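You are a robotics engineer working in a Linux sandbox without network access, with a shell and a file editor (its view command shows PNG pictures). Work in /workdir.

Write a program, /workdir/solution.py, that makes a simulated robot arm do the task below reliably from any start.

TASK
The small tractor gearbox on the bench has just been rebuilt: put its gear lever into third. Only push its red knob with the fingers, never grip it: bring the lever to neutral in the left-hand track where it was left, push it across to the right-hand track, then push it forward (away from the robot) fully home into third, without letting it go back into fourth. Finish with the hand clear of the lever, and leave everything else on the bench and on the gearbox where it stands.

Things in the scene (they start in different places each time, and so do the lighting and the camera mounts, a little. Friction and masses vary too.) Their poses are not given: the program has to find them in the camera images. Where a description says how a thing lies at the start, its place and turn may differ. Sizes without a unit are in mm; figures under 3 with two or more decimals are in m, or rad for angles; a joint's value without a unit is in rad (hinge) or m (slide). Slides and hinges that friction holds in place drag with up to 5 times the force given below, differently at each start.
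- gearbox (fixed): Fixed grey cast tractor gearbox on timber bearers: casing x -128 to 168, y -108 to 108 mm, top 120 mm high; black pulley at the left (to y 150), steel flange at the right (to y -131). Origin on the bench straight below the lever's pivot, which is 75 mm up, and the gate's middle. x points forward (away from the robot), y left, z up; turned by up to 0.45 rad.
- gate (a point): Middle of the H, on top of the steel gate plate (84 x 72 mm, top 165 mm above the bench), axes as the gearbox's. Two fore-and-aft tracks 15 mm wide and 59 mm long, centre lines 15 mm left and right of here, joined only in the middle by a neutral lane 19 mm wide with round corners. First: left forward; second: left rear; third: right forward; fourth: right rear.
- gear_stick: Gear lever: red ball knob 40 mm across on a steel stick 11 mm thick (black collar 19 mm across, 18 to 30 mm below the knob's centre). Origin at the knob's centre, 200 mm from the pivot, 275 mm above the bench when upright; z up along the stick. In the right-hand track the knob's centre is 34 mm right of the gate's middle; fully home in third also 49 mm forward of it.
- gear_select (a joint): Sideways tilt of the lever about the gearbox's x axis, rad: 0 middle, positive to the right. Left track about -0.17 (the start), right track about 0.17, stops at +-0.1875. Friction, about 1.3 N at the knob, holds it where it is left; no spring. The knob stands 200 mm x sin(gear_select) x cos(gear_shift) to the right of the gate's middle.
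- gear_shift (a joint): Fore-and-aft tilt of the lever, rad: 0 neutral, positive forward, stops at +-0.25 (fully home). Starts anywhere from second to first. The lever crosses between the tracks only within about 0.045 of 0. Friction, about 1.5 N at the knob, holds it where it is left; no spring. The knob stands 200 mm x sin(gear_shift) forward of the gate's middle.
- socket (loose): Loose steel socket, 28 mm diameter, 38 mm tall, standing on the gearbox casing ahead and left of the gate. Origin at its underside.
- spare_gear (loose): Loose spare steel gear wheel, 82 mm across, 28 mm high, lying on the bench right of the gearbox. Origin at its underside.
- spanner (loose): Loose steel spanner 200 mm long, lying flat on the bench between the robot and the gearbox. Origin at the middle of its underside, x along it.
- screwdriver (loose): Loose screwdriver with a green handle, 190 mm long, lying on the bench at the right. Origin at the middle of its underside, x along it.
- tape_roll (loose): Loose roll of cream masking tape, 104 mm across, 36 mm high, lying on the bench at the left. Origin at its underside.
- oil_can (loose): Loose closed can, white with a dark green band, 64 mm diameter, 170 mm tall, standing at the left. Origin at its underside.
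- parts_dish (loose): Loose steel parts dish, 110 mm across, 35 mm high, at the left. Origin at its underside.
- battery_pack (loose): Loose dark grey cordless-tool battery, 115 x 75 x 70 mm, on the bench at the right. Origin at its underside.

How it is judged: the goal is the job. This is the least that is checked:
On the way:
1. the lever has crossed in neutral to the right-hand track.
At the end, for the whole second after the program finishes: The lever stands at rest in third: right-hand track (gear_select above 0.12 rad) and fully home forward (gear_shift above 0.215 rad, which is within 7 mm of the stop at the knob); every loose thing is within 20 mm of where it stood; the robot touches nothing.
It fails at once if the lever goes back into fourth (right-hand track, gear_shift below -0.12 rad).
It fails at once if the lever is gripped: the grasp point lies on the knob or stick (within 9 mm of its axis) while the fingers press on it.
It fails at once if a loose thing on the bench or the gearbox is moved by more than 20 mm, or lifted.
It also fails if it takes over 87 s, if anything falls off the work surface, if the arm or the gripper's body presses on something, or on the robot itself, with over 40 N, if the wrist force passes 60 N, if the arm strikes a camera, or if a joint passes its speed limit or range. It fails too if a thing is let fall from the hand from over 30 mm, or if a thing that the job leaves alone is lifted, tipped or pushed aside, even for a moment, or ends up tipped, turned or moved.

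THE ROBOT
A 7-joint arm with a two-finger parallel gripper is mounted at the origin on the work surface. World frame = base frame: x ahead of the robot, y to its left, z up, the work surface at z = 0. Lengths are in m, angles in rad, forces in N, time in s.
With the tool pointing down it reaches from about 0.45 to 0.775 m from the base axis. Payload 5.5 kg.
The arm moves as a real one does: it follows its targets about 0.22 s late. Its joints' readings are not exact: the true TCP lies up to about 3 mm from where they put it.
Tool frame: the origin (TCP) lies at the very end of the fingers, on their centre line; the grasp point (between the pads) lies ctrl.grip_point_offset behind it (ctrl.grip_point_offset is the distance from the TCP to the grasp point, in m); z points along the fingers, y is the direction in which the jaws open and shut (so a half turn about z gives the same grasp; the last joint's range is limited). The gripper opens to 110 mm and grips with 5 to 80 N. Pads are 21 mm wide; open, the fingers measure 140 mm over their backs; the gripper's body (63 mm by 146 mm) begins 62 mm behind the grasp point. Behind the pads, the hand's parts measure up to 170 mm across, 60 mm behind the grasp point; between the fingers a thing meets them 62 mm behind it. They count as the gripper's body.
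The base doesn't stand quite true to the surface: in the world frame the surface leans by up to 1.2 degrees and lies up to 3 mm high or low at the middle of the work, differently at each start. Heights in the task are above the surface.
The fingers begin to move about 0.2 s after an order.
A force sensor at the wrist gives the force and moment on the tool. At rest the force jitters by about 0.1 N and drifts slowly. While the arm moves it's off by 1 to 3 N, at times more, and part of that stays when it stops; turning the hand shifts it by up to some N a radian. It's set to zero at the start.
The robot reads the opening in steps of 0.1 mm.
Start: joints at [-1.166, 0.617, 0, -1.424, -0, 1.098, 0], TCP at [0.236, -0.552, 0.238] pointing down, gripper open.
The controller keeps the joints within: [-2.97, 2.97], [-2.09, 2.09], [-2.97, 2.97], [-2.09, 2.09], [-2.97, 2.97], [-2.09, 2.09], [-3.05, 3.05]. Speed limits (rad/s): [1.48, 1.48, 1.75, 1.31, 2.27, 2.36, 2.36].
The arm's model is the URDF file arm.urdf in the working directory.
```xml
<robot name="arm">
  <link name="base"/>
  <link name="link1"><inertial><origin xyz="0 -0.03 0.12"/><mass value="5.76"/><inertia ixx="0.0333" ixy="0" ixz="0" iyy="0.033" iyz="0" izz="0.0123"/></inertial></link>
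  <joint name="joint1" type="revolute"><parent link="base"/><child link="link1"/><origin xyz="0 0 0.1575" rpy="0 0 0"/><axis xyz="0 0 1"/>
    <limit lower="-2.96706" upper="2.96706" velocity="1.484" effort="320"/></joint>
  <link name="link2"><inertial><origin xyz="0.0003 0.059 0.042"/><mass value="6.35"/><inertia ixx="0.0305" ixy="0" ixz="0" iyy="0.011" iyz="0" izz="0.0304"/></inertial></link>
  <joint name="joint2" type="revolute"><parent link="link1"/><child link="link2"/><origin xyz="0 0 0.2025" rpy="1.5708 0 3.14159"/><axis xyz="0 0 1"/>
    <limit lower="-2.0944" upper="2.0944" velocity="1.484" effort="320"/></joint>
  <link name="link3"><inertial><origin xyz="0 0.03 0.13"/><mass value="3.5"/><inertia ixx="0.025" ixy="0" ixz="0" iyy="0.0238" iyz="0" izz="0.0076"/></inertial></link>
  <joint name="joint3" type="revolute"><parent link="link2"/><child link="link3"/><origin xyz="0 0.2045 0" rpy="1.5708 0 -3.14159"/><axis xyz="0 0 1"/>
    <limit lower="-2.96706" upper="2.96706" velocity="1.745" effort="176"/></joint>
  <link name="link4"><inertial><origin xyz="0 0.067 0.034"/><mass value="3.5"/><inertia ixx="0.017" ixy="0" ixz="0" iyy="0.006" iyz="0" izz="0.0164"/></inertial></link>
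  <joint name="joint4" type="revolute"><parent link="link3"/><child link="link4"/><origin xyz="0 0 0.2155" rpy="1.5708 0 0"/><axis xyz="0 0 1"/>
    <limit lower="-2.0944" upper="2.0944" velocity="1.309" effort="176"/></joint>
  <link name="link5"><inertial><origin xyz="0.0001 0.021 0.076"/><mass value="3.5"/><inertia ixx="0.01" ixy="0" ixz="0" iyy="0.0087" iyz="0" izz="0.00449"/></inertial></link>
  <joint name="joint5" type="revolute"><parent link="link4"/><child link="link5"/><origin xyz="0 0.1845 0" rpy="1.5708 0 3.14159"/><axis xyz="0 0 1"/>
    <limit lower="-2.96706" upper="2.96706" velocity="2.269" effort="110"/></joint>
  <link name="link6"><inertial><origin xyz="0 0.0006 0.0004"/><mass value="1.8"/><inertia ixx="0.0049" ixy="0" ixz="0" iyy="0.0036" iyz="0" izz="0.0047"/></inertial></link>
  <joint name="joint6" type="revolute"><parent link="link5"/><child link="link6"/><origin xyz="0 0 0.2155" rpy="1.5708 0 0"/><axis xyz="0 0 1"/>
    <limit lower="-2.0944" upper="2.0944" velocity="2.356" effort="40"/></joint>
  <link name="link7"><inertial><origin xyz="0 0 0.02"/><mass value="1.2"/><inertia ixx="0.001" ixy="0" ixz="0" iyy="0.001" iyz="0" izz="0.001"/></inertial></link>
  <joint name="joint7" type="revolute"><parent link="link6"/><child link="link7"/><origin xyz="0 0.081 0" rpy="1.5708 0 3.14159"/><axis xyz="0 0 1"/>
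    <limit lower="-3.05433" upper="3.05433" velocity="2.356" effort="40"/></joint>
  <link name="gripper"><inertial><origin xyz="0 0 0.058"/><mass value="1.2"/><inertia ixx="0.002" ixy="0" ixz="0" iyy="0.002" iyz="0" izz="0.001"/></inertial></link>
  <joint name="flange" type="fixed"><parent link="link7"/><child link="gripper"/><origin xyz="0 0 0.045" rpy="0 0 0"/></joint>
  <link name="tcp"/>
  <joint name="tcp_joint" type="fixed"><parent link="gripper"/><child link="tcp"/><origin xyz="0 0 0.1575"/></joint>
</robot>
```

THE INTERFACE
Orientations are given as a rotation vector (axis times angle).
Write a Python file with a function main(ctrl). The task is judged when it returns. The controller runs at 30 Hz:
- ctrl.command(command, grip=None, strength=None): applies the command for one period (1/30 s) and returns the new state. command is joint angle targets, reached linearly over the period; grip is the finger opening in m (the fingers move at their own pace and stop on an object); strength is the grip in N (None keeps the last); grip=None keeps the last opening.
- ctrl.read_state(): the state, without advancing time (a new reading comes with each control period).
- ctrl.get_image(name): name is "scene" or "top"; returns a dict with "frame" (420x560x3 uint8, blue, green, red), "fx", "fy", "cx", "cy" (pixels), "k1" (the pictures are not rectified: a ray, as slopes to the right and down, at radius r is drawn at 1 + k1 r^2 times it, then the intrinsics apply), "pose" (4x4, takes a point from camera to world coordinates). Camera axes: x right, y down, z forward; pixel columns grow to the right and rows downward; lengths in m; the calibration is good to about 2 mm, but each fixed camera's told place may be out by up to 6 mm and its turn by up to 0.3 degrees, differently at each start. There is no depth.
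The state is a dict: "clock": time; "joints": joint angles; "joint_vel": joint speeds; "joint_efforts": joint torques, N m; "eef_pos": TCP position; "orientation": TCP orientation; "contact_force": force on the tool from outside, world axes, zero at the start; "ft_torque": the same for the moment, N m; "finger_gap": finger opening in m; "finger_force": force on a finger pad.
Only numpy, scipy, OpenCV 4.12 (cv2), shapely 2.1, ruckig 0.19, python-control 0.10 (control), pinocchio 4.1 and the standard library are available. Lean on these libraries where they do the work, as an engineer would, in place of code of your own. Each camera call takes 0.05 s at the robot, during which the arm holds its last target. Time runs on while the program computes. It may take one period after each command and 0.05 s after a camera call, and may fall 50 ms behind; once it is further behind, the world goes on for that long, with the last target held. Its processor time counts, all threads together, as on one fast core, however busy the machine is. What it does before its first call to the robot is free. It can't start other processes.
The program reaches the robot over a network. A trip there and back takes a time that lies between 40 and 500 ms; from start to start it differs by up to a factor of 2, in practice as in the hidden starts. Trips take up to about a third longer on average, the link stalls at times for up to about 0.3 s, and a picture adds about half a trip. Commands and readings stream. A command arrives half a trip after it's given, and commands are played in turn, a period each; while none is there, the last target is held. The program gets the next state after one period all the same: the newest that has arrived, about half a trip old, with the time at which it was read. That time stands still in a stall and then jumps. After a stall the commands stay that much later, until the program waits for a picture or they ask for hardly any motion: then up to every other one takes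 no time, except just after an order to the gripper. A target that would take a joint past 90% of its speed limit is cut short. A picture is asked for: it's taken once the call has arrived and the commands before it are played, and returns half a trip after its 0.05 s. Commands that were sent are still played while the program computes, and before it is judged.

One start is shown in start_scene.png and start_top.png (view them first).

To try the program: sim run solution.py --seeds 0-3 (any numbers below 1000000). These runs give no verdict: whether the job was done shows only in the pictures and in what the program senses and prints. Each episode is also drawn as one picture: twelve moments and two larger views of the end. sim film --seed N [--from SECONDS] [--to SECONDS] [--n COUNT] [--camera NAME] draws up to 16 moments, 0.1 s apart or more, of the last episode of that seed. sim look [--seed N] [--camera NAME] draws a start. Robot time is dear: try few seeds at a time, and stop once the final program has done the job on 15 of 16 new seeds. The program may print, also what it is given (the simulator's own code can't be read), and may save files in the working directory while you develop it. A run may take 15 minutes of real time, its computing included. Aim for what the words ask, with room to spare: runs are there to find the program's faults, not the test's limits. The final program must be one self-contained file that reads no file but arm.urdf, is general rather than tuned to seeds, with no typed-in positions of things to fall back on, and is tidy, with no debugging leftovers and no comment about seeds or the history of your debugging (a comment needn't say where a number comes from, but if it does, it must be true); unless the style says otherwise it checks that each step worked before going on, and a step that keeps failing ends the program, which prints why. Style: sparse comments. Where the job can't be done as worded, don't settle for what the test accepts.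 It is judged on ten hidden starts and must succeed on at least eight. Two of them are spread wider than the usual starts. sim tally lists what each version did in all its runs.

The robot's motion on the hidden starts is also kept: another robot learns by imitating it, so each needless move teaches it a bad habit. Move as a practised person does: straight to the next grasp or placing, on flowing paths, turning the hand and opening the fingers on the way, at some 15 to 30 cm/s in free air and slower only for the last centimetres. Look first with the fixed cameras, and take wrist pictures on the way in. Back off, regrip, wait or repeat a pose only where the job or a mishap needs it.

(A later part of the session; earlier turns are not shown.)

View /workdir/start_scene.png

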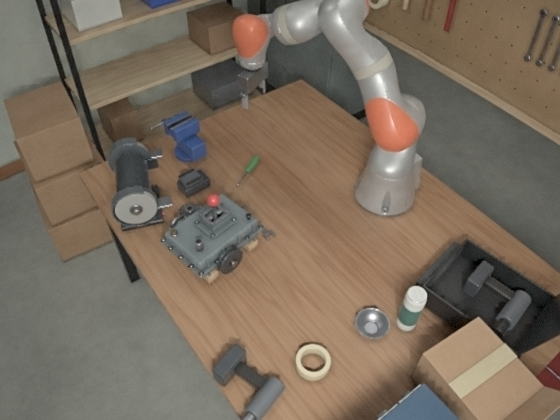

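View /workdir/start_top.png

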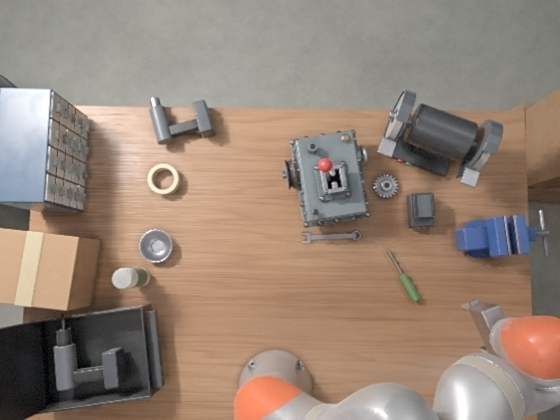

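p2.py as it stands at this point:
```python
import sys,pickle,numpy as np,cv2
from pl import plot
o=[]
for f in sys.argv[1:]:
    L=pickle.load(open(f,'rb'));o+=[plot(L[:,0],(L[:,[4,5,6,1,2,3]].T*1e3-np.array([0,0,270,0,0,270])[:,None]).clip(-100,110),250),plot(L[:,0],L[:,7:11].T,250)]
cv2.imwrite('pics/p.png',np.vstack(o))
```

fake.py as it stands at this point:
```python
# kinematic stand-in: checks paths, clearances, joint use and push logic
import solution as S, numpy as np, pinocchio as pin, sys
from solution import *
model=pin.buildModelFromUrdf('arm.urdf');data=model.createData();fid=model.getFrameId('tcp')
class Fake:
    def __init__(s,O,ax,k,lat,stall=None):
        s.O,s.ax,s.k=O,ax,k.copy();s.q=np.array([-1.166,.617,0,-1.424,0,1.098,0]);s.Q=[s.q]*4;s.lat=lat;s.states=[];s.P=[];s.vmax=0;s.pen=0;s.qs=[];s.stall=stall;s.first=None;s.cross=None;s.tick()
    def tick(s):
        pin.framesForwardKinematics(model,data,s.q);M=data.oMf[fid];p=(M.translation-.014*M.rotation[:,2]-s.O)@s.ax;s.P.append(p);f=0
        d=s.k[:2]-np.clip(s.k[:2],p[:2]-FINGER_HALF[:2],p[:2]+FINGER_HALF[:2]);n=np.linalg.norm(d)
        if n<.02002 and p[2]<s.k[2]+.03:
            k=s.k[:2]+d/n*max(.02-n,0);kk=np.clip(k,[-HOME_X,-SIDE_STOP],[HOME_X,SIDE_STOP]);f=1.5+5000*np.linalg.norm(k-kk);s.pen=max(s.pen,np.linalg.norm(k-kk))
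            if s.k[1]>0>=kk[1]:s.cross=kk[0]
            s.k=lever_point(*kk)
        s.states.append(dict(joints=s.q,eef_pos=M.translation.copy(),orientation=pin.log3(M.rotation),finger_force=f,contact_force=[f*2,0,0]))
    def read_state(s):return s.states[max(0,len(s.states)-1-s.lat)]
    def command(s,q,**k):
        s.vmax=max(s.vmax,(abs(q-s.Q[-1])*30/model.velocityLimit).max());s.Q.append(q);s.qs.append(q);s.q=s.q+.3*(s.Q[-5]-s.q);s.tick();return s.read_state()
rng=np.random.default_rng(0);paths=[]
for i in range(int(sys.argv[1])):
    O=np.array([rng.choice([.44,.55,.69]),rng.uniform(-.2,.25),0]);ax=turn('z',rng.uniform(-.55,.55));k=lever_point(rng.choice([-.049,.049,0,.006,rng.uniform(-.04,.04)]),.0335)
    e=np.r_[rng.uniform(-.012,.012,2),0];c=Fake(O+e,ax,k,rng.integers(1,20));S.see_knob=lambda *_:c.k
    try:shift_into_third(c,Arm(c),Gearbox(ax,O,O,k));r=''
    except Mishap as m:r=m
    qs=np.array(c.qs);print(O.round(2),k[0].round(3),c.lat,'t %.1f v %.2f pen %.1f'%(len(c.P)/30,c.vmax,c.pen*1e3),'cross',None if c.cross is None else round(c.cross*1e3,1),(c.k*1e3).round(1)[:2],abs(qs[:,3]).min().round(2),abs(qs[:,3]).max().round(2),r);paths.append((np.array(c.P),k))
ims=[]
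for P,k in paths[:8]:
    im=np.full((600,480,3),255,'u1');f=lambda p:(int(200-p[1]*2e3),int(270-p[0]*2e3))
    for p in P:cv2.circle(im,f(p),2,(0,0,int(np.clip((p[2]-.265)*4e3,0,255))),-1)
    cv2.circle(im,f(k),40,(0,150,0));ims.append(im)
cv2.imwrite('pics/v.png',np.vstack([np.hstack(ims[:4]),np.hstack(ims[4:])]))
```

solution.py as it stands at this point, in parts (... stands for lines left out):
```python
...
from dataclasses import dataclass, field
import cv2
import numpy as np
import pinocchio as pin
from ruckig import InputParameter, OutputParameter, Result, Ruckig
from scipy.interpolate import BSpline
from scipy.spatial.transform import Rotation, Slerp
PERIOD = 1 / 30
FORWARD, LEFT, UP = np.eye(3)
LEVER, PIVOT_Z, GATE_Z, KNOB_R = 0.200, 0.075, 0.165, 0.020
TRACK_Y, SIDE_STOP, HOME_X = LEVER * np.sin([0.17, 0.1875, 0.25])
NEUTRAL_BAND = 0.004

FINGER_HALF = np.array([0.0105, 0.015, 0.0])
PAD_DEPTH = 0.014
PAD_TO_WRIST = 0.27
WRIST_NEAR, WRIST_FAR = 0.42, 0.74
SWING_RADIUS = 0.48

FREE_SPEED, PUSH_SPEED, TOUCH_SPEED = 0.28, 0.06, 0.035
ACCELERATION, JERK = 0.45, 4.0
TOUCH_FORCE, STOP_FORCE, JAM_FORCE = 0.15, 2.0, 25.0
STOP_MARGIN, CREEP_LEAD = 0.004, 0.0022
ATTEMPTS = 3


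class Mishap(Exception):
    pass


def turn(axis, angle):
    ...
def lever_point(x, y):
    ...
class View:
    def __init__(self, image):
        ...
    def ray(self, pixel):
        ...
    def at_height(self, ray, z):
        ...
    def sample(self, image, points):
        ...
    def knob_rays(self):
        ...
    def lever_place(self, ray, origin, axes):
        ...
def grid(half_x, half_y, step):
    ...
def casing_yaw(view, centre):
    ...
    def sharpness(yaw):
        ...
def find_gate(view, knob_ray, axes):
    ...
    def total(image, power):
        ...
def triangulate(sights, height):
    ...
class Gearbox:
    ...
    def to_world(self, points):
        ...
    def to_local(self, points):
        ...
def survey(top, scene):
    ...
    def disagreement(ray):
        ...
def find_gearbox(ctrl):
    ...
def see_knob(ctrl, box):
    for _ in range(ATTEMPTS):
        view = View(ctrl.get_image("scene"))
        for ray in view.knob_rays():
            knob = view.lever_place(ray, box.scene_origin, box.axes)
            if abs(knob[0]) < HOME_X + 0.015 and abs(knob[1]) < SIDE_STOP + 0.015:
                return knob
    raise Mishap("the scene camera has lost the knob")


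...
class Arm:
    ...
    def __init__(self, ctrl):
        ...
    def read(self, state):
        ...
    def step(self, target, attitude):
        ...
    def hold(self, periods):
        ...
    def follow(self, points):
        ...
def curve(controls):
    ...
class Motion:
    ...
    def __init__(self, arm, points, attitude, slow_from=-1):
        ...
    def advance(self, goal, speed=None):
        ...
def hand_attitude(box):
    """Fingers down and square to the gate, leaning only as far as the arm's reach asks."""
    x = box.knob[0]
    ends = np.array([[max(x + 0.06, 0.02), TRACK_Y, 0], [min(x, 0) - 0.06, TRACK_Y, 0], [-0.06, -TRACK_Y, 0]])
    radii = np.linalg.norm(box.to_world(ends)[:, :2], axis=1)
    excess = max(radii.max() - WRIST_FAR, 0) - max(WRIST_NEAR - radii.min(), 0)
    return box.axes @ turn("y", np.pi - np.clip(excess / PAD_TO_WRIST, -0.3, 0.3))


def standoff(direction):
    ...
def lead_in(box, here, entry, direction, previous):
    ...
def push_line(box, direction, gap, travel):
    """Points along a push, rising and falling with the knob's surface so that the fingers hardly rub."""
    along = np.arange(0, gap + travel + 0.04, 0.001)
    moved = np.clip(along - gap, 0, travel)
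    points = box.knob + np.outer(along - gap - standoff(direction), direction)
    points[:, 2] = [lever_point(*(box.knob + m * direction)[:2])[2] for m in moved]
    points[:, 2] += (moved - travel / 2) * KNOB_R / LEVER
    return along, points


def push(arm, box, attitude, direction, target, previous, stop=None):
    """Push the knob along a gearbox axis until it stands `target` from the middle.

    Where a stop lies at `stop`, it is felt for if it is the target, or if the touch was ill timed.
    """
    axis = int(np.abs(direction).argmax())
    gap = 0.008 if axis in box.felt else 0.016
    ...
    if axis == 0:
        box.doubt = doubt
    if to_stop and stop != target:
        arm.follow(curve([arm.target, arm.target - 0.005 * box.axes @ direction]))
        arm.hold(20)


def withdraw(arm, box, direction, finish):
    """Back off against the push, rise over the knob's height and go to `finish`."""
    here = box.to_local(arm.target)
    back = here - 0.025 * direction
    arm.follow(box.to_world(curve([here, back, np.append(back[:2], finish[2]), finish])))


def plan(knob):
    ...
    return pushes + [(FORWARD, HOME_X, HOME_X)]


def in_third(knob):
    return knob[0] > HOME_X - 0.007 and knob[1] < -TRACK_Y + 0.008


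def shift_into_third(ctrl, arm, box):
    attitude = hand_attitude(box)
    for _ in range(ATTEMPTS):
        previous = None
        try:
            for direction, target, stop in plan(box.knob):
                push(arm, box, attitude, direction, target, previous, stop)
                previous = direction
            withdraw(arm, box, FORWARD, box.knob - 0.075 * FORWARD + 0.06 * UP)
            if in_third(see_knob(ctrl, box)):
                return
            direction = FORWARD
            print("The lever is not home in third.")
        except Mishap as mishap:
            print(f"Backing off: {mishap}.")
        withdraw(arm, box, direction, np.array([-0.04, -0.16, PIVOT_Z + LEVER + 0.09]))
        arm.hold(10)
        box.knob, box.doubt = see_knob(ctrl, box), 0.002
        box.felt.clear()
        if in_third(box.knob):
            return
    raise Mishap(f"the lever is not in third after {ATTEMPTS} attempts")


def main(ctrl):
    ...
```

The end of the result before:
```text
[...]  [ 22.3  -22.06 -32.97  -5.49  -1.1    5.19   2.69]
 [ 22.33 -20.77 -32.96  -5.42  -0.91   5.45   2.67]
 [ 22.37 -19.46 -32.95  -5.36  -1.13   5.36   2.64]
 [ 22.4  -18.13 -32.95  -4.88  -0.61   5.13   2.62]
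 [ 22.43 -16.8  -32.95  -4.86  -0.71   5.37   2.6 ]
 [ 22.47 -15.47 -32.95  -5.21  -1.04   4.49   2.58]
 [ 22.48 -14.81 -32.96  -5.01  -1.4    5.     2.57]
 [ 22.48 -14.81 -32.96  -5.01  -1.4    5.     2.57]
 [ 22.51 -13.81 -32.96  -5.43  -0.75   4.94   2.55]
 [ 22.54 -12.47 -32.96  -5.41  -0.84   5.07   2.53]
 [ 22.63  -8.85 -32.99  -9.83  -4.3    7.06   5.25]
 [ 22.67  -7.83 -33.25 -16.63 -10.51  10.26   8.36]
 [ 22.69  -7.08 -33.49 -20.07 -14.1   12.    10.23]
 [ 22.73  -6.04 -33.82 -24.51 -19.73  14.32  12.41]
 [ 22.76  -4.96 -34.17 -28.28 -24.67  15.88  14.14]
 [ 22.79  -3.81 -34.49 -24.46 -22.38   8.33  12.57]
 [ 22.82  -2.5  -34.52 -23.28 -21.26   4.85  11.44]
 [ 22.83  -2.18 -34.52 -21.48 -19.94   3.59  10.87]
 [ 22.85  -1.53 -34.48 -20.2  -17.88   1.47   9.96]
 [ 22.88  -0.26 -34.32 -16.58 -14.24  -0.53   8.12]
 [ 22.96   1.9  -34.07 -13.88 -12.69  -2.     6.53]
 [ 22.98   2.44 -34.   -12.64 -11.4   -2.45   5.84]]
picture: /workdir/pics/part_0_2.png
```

```bash
cd /workdir; python3 - <<'E'
s=open('solution.py').read()
def rep(a,b):
    global s
    assert a in s,a
    s=s.replace(a,b)
rep('''TOUCH_FORCE, STOP_FORCE, JAM_FORCE = 0.15, 2.0, 25.0
STOP_MARGIN, CREEP_LEAD = 0.004, 0.0022
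''','''TOUCH_FORCE, STOP_FORCE, JAM_FORCE = 0.15, 0.8, 32.0
GIVE = 1 / 650  # how far the hand gains on the lever, in m per N of pad force
OVERRUN, CREEP_LEAD = 0.0015, 0.0035
''')
rep("WRIST_NEAR, WRIST_FAR = 0.42","WRIST_NEAR, WRIST_FAR = 0.43")
rep('''    ends = np.array([[max(x + 0.06, 0.02), TRACK_Y, 0], [min(x, 0) - 0.06, TRACK_Y, 0], [-0.06, -TRACK_Y, 0]])
''','''    ends = np.array([[end, y, 0] for end in (max(x + 0.06, 0.03), min(x, 0) - 0.06) for y in (0.04, -0.06)])
''')
rep("np.clip(along - gap, 0, travel)","np.clip(along - gap, 0, travel + 0.01)")
a=s.index('def push(arm');b=s.index('def withdraw')
s=s[:a]+'''def push(arm, box, attitude, direction, target, to_stop, previous):
    """Push the knob along a gearbox axis until it stands at `target`, or is felt to meet the stop there."""
    axis = int(np.abs(direction).argmax())
    gap = 0.008 if axis in box.felt else 0.016
    travel = target - box.knob @ direction
    along, line = push_line(box, direction, gap, travel)
    lead = lead_in(box, box.to_local(arm.target), line[0], direction, previous)
    entry = len(lead) - 1
    motion = Motion(arm, box.to_world(np.vstack([lead[:-1], line])), attitude, entry)

    untouched, touch = 0.0, None
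    moved = drag = doubt = 0.0
    free_periods = 0
    for _ in range(int(15 / PERIOD)):
        offset = box.to_local(arm.position) - line[0]
        reached = offset @ direction
        lined_up = motion.done > motion.length[entry] - 0.02 and abs(offset[1 - axis]) < 0.015
        touching = arm.pad_force > TOUCH_FORCE
        free_periods += not touching

        if arm.wrist_force > JAM_FORCE:
            raise Mishap("the lever jammed")
        if touch is not None:
            if free_periods > 10:
                raise Mishap("the fingers slipped off the knob")
        elif lined_up and touching:
            # A stall of the link leaves a stretch without readings.
            touch, doubt = (untouched + reached) / 2, abs(reached - untouched) / 2
            free_periods = 0
        elif lined_up:
            untouched = reached
            if reached > gap + 0.02:
                raise Mishap("the fingers missed the knob")
        elif touching and free_periods > 8:
            raise Mishap("the fingers brushed something on the way")

        if touch is None:
            # Readings come late: aim only as far as the push would go had the knob been met just now.
            goal = max(untouched, 0) + travel + OVERRUN
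        else:
            moved = reached - touch - GIVE * arm.pad_force
            if moved < max(travel - 0.006, 0.002):
                drag = arm.pad_force
            goal = touch + travel + GIVE * drag + OVERRUN
            if to_stop:
                if moved > travel - 0.004 - doubt - box.doubt and arm.pad_force > drag + STOP_FORCE:
                    break
                if moved > travel + 0.015:
                    raise Mishap("the lever's stop was not felt")
                goal = max(goal - doubt - box.doubt, reached + CREEP_LEAD)
        speed = None if touch is None else PUSH_SPEED
        arrived = motion.advance(np.interp(goal, along, motion.length[entry:]), speed)
        if arrived and not to_stop and moved > 0.001:
            break
    else:
        raise Mishap("a push did not finish")

    box.origin = box.origin + box.axes @ direction * (touch - gap)
    box.knob = lever_point(*(box.knob + travel * direction)[:2])
    box.felt.add(axis)
    if not to_stop:
        box.doubt = doubt


'''+s[b:]
a=s.index('def plan(');b=s.index('def shift_into')
s=s[:a]+'''def in_right_track(knob):
    return knob[1] < -TRACK_Y or (knob[1] < -TRACK_Y / 2 and abs(knob[0]) > HOME_X / 2)


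def in_third(knob):
    return in_right_track(knob) and knob[0] > HOME_X - 0.005


def plan(knob):
    """The pushes still needed, as (direction, target, to_stop)."""
    pushes = []
    if not in_right_track(knob):
        if abs(knob[0]) > NEUTRAL_BAND:
            pushes.append((-np.sign(knob[0]) * FORWARD, 0.0, False))
        pushes.append((-LEFT, SIDE_STOP, True))
    return pushes + [(FORWARD, HOME_X, True)]


'''+s[b:]
rep('''    attitude = hand_attitude(box)
    for _ in range(ATTEMPTS):
        previous = None
''','''    for _ in range(ATTEMPTS):
        attitude, previous = hand_attitude(box), None
''')
rep('''target, stop in plan(box.knob):
                push(arm, box, attitude, direction, target, previous, stop)''','''target, to_stop in plan(box.knob):
                push(arm, box, attitude, direction, target, to_stop, previous)''')
rep("            direction = FORWARD\n","")
open('solution.py','w').write(s)

s=open('fake.py').read()
a=s.index("        if n<.02002");b=s.index("        s.states.append")
s=s[:a]+'''        if n<.02 and p[2]<s.k[2]+.03:
            ax=np.abs(d).argmax();u=np.eye(2)[ax]*np.sign(d[ax]);pen=.02-n
            k=s.k[:2]+u*max(pen-s.fr/650,0);kk=np.clip(k,[-HOME_X,-SIDE_STOP],[HOME_X,SIDE_STOP]);o=np.linalg.norm(k-kk);f=min(pen*650,s.fr)+450*o;s.pen=max(s.pen,o)
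            if s.k[1]>0>=kk[1]:s.cross=kk[0]
            s.k=lever_point(*kk)
'''+s[b:]
s=s.replace("s.first=None","s.fr=rng.uniform(.65,3.7)")
open('fake.py','w').write(s)
E
python3 fake.py 150 >f.txt; head -12 f.txt; grep -E "Back|reach|not" f.txt; cat solution.py wrap.txt > dev.py; sim run dev.py --seeds 0-3; python3 p2.py data/r0[3-6].pkl
```

View /workdir/pics/p.png

```text
[ 0.69 -0.08  0.  ] 0.006 10 t 14.6 v 0.46 pen 4.7 cross -1.5 [ 49.5 -37.3] 0.77 1.47 
[0.55 0.04 0.  ] 0.006 1 t 13.3 v 0.37 pen 4.3 cross -1.0 [ 49.5 -37.3] 1.32 1.67 
[0.69 0.19 0.  ] -0.049 1 t 14.6 v 0.41 pen 4.3 cross 1.4 [ 49.5 -37.3] 0.86 1.77 
[0.44 0.09 0.  ] 0.0 19 t 13.9 v 0.46 pen 5.0 cross 0.0 [ 49.5 -37.3] 1.42 1.93 
[ 0.69 -0.02  0.  ] 0.006 9 t 15.6 v 0.47 pen 4.9 cross -1.5 [ 49.5 -37.3] 0.77 1.5 
[0.55 0.22 0.  ] 0.049 7 t 15.2 v 0.45 pen 4.5 cross -1.3 [ 49.5 -37.3] 1.01 1.73 
[ 0.44 -0.1   0.  ] -0.033 7 t 13.1 v 0.45 pen 5.0 cross 0.8 [ 49.5 -37.3] 1.42 1.94 
[ 0.44 -0.17  0.  ] -0.028 9 t 13.1 v 0.41 pen 4.6 cross 1.5 [ 49.5 -37.3] 1.42 1.93 
[ 0.55 -0.11  0.  ] 0.0 17 t 13.0 v 0.39 pen 5.0 cross 0.0 [ 49.5 -37.3] 1.42 1.74 
[ 0.44 -0.04  0.  ] 0.006 18 t 17.3 v 0.38 pen 4.7 cross -1.5 [ 49.5 -37.3] 1.42 1.9 
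[0.44 0.08 0.  ] 0.0 8 t 11.7 v 0.46 pen 4.8 cross 0.0 [ 49.5 -37.3] 1.42 1.95 
[0.55 0.15 0.  ] 0.006 14 t 15.8 v 0.39 pen 4.7 cross -1.6 [ 49.5 -37.3] 1.21 1.72 
seed 0: ran (19.42 s, 0.11 s of it while the program computed)
  peaks (forces smoothed over 0.04 s; joint_speed as a share of its limit): {'wrist_N': 7.89, 'joint_speed': 0.36}
  printed:
    origin [0.534 0.042 0.002] yaw -0.44 knob [ 41.3  32.7 268. ] scene-fused [-7.3 -8.  -1.8]
     push [-1. -0.] shift [2.1 0. ] doubt 1.0 knob by hand 1.7 pad 1.8 t 6.5
     push [-0. -1.] shift [-0.  -1.1] doubt 1.0 knob by hand 45.7 pad 3.1 t 11.9
     push [1. 0.] shift [-1.8  0. ] doubt 1.0 knob by hand 57.8 pad 2.4 t 16.4
     seen [ 53.1 -36.2 264.4]
    The lever is home in third.
seed 1: ran (19.77 s, 0.17 s of it while the program computed)
  peaks (forces smoothed over 0.04 s; joint_speed as a share of its limit): {'wrist_N': 8.79, 'joint_speed': 0.43}
  printed:
    origin [ 0.497  0.187 -0.   ] yaw 0.40 knob [ -6.1  33.7 272. ] scene-fused [ 4.3 -3.5  0.4]
     push [1. 0.] shift [-5.3  0. ] doubt 0.5 knob by hand 0.7 pad 2.7 t 7.0
     push [-0. -1.] shift [ 0.  -7.4] doubt 0.5 knob by hand 42.0 pad 1.8 t 12.1
     push [1. 0.] shift [1.7 0. ] doubt 0.5 knob by hand 56.7 pad 3.1 t 16.6
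     seen [ 54.3 -37.3 263.8]
    The lever is home in third.
seed 2: ran (17.4 s, 0.1 s of it while the program computed)
  peaks (forces smoothed over 0.04 s; joint_speed as a share of its limit): {'wrist_N': 7.59, 'joint_speed': 0.33}
  printed:
    origin [ 0.576 -0.08  -0.001] yaw -0.37 knob [ 21.7  33.  271.1] scene-fused [-4.4  6.3  0.6]
     push [-1. -0.] shift [-2.2  0. ] doubt 0.6 knob by hand -8.5 pad 2.4 t 5.5
     push [-0. -1.] shift [-0.  -9.6] doubt 0.6 knob by hand 41.7 pad 1.8 t 10.4
     push [1. 0.] shift [-0.1 -0. ] doubt 0.6 knob by hand 55.5 pad 2.7 t 14.4
     seen [ 51.8 -34.6 265.1]
    The lever is home in third.
seed 3: ran (19.01 s, 0.13 s of it while the program computed)
  peaks (forces smoothed over 0.04 s; joint_speed as a share of its limit): {'wrist_N': 8.39, 'joint_speed': 0.37}
  printed:
    origin [ 0.584 -0.077 -0.001] yaw 0.07 knob [ -8.6  33.  272.1] scene-fused [2.6 4.8 0.8]
     push [1. 0.] shift [-3.1 -0. ] doubt 0.6 knob by hand -2.6 pad 1.4 t 6.2
     push [-0. -1.] shift [-0.   1.6] doubt 0.6 knob by hand 46.9 pad 2.9 t 12.2
     push [1. 0.] shift [ 0.6 -0. ] doubt 0.6 knob by hand 51.2 pad 1.7 t 15.7
     seen [ 49.4 -39.6 264.7]
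    The lever is home in third.
seed 0 drawn, picture: /workdir/pics/film_17_0.png
seed 1 drawn, picture: /workdir/pics/film_17_1.png
seed 2 drawn, picture: /workdir/pics/film_17_2.png
seed 3 drawn, picture: /workdir/pics/film_17_3.png
4 run
```

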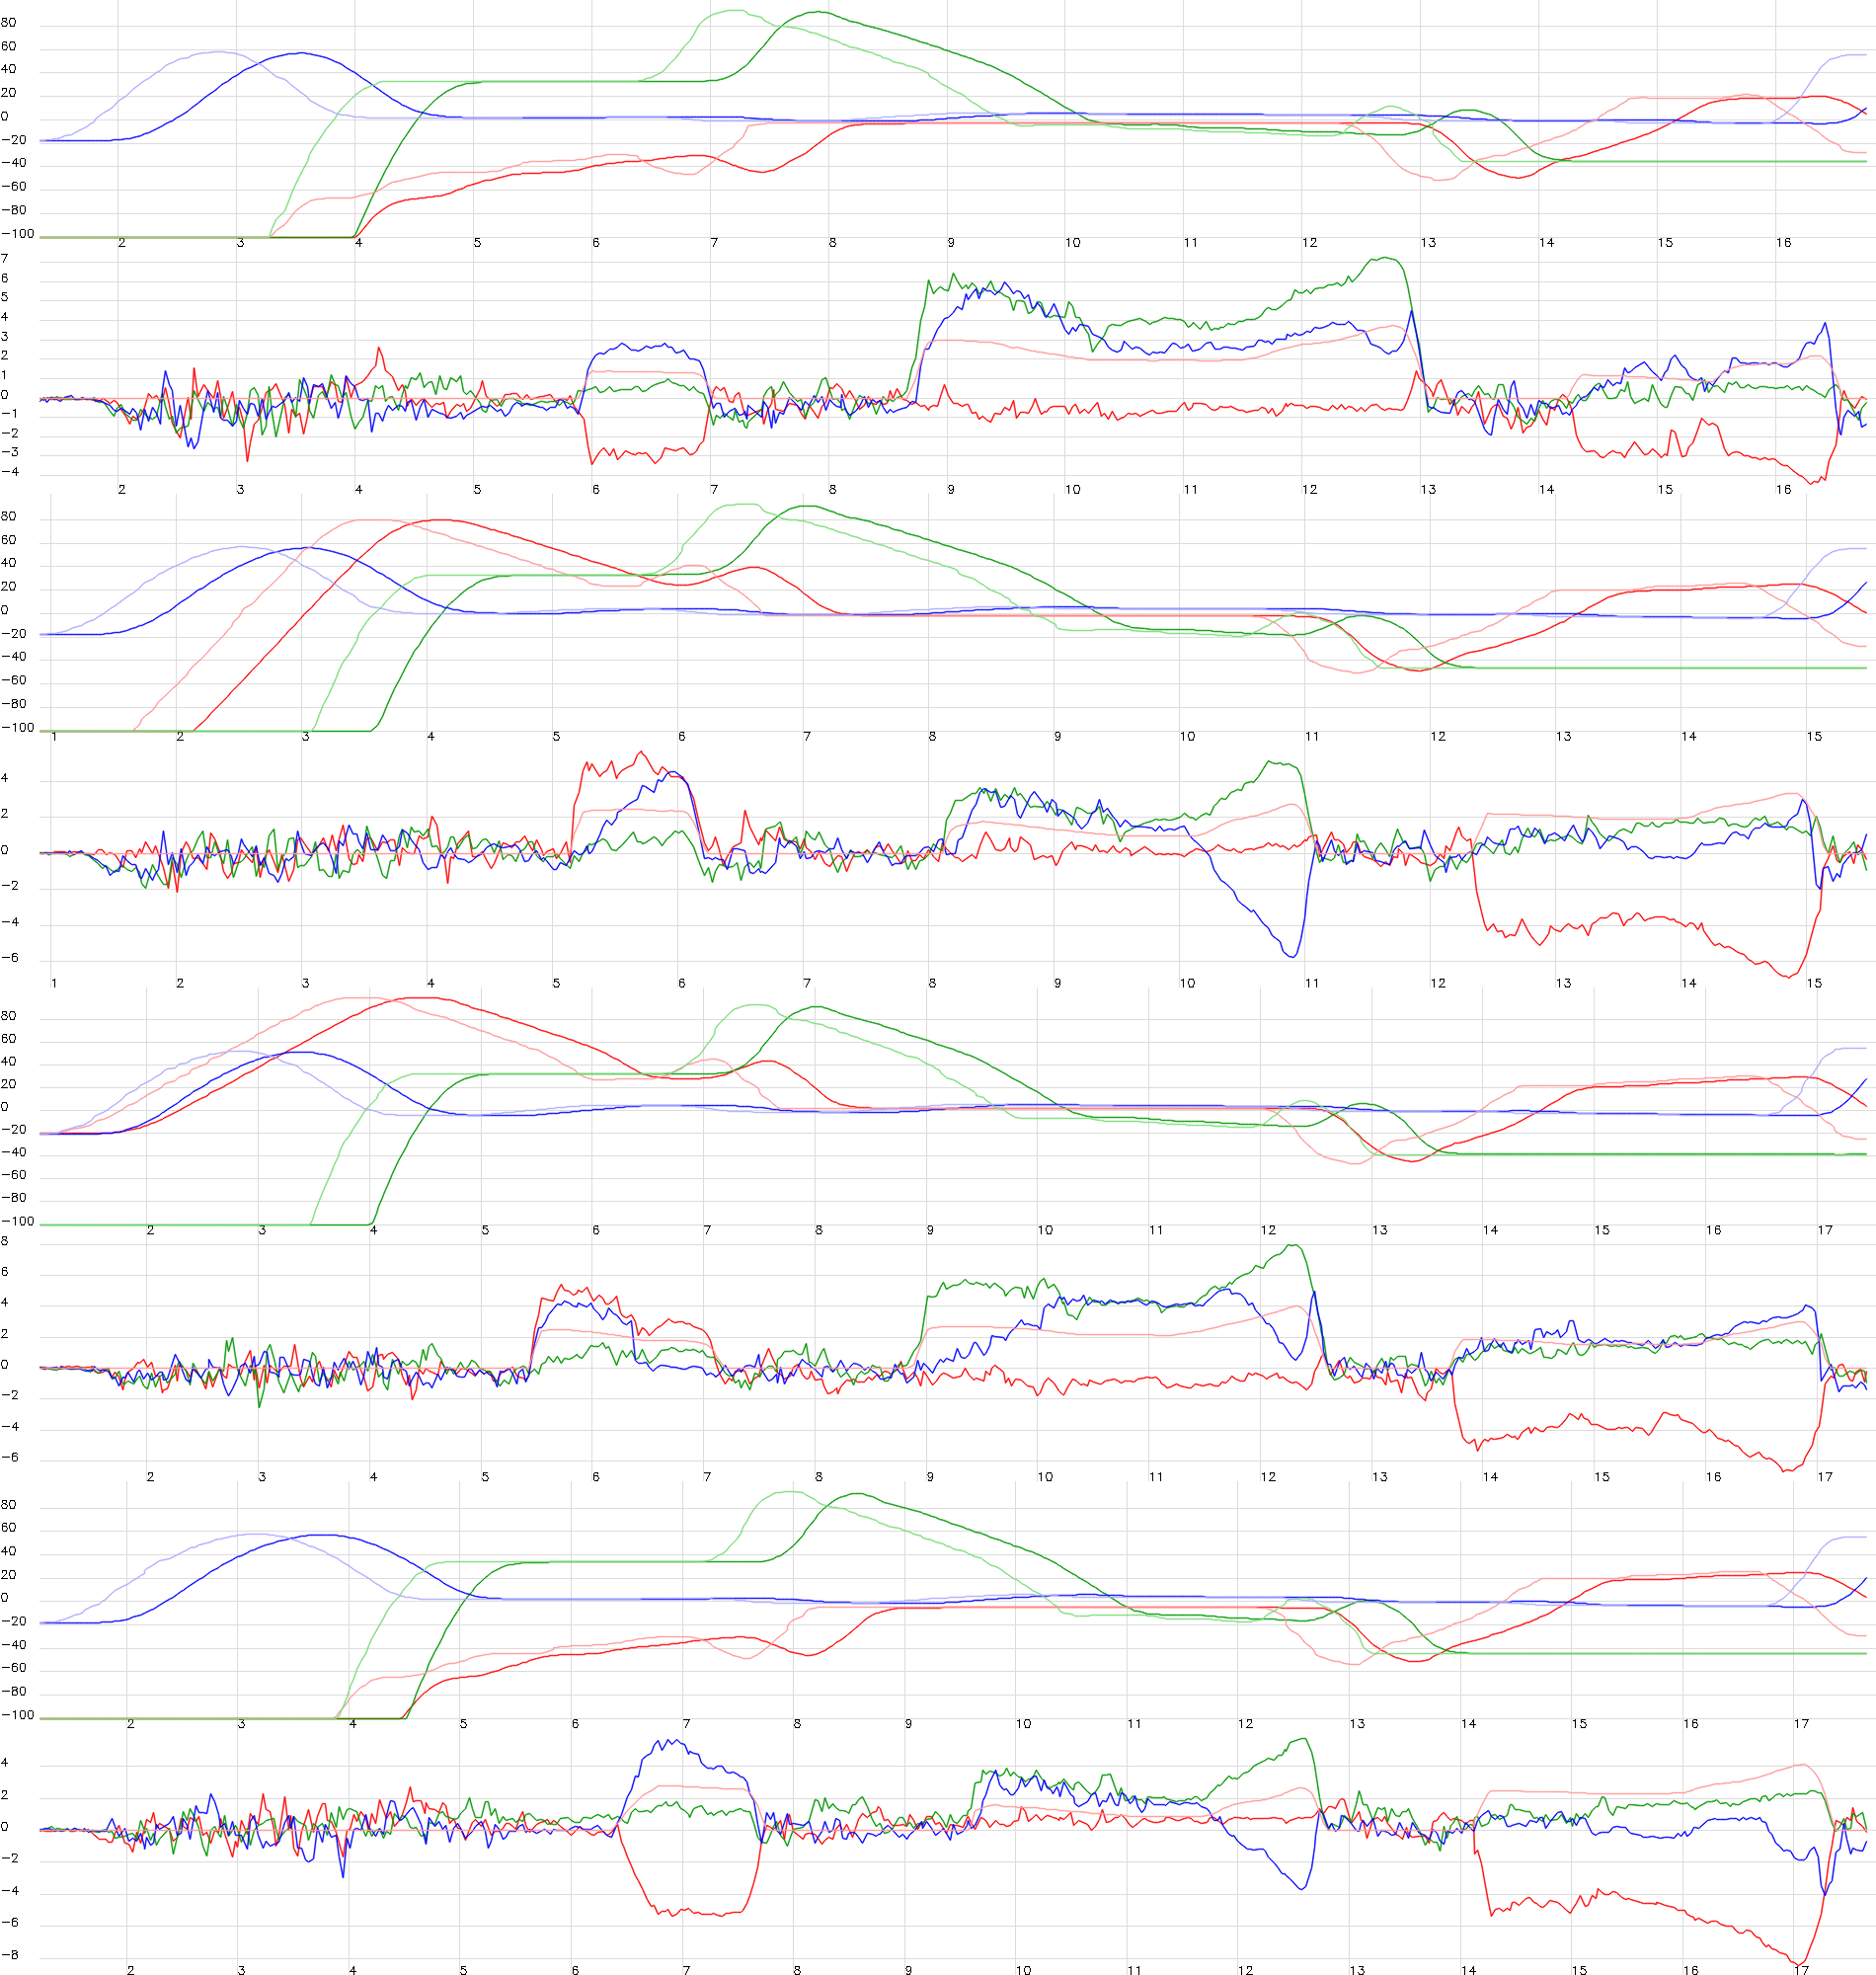

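```bash
cd /workdir; python3 - <<'E'
s=open('solution.py').read()
def rep(a,b):
    global s
    assert a in s,a
    s=s.replace(a,b)
rep('''TOUCH_FORCE, STOP_FORCE, JAM_FORCE = 0.15, 0.8, 32.0
''','''TOUCH_FORCE, STOP_RISE, STOP_FORCE = 0.15, 0.8, 5.0  # on a pad
JAM_FORCE = 32.0  # at the wrist
''')
rep("OVERRUN, CREEP_LEAD = 0.0015, 0.0035","OVERRUN, PRESS = 0.001, 0.0045")
rep("goal = max(untouched, 0) + travel + OVERRUN","goal = max(untouched, gap / 5) + travel + 0.003")
rep('''            goal = touch + travel + GIVE * drag + OVERRUN
            if to_stop:
                if moved > travel - 0.004 - doubt - box.doubt and arm.pad_force > drag + STOP_FORCE:
''','''            goal = touch + travel + GIVE * drag + (PRESS if to_stop else OVERRUN)
            if to_stop:
                near_stop = moved > travel - 0.004 - doubt - box.doubt
                if near_stop and arm.pad_force > min(drag + STOP_RISE, STOP_FORCE):
''')
rep("reached + CREEP_LEAD","reached + PRESS")
rep("HOME_X - 0.005","HOME_X - 0.008")
rep('''        box.knob, box.doubt = see_knob(ctrl, box), 0.002
        box.felt.clear()
        if in_third(box.knob):
            return
''','''        limits = np.array([HOME_X, SIDE_STOP])
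        box.knob = lever_point(*np.clip(see_knob(ctrl, box)[:2], -limits, limits))
        box.doubt, box.felt = 0.003, set()
''')
rep('''            print("The lever is not home in third.")
''','''            raise Mishap("the camera does not show the lever in third")
''')
rep("the lever is not in third after","the lever is not confirmed in third after")
open('solution.py','w').write(s)
E
python3 fake.py 150 >f.txt; grep -E "Back|reach|not" f.txt
cat solution.py wrap.txt > dev.py
cat dev.py > inj.py; cat >> inj.py <<'E'
_plan=plan;_n=[0]
def plan(k):
    _n[0]+=1;p=_plan(k)
    if _n[0]==1: return [p[0][:1]+(p[0][1]-0.017,False)]+p[1:]   # leave the lever 17 mm short of neutral
    return p
E
sim run inj.py --seeds 7-7; sim run dev.py --seeds 108-108; sim run dev.py --seeds 102-102;  sim run dev.py --seeds 104-104; python3 p2.py $(ls data/r*.pkl | tail -4)
```

View /workdir/pics/p.png

```text
seed 7: ran (25.97 s, 0.11 s of it while the program computed)
  peaks (forces smoothed over 0.04 s; joint_speed as a share of its limit): {'wrist_N': 42.8, 'joint_speed': 0.41}
  printed:
    origin [0.59  0.142 0.001] yaw -0.24 knob [ 36.   32.9 269. ] scene-fused [-4.1 -1.1 -0.6]
     push [-1. -0.] shift [ 5. -0.] doubt 0.9 knob by hand -20.6 pad 3.1 t 6.7
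    Backing off: the lever jammed.
     seen [ 12.9 -17.9 273.8]
     push [-1. -0.] shift [-1. -0.] doubt 0.3 knob by hand -3.5 pad 2.5 t 16.0
     push [-0. -1.] shift [-0.  -3.3] doubt 0.3 knob by hand 41.2 pad 2.1 t 19.4
     push [1. 0.] shift [ 0.2 -0. ] doubt 0.3 knob by hand 55.7 pad 3.0 t 22.8
     seen [ 51.5 -37.6 264.6]
    The lever is home in third.
seed 7 drawn, picture: /workdir/pics/film_18_7.png
1 run
seed 108: ran (17.48 s, 0.12 s of it while the program computed)
  peaks (forces smoothed over 0.04 s; joint_speed as a share of its limit): {'wrist_N': 8.91, 'joint_speed': 0.39}
  printed:
    origin [ 0.599 -0.065  0.001] yaw -0.14 knob [-42.   32.6 267.8] scene-fused [-6.8 -3.3 -1.2]
     push [1. 0.] shift [ 2.4 -0. ] doubt 0.6 knob by hand 2.3 pad 2.4 t 6.4
     push [-0. -1.] shift [0.  2.9] doubt 0.6 knob by hand 46.0 pad 3.3 t 10.9
     push [1. 0.] shift [ 0.5 -0. ] doubt 0.6 knob by hand 55.3 pad 2.6 t 14.4
     seen [ 52.2 -39.1 264.1]
    The lever is home in third.
seed 108 drawn, picture: /workdir/pics/film_19_108.png
1 run
seed 102: ran (15.08 s, 0.09 s of it while the program computed)
  peaks (forces smoothed over 0.04 s; joint_speed as a share of its limit): {'wrist_N': 9.55, 'joint_speed': 0.44}
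  printed:
    origin [ 0.438 -0.042  0.   ] yaw -0.17 knob [ -3.4  32.9 272.3] scene-fused [-2.6  0.2 -0.2]
     push [-0. -1.] shift [ 0.  -7.3] doubt 0.0 knob by hand 43.8 pad 3.2 t 7.7
     push [1. 0.] shift [-3.9  0. ] doubt 0.0 knob by hand 58.6 pad 3.5 t 11.9
     seen [ 52.2 -35.5 264.8]
    The lever is home in third.
seed 102 drawn, picture: /workdir/pics/film_20_102.png
1 run
seed 104: ran (18.12 s, 0.1 s of it while the program computed)
  peaks (forces smoothed over 0.04 s; joint_speed as a share of its limit): {'wrist_N': 9.44, 'joint_speed': 0.47}
  printed:
    origin [ 0.677  0.031 -0.   ] yaw -0.33 knob [ 25.9  33.4 270.5] scene-fused [3.8 0.5 0.4]
     push [-1. -0.] shift [3.4 0. ] doubt 0.6 knob by hand 0.2 pad 2.7 t 6.6
     push [-0. -1.] shift [-0.  -2.2] doubt 0.6 knob by hand 45.0 pad 3.1 t 11.3
     push [1. 0.] shift [-2.3 -0. ] doubt 0.6 knob by hand 56.6 pad 3.6 t 15.0
     seen [ 52.3 -37.1 264.4]
    The lever is home in third.
seed 104 drawn, picture: /workdir/pics/film_21_104.png
1 run
```

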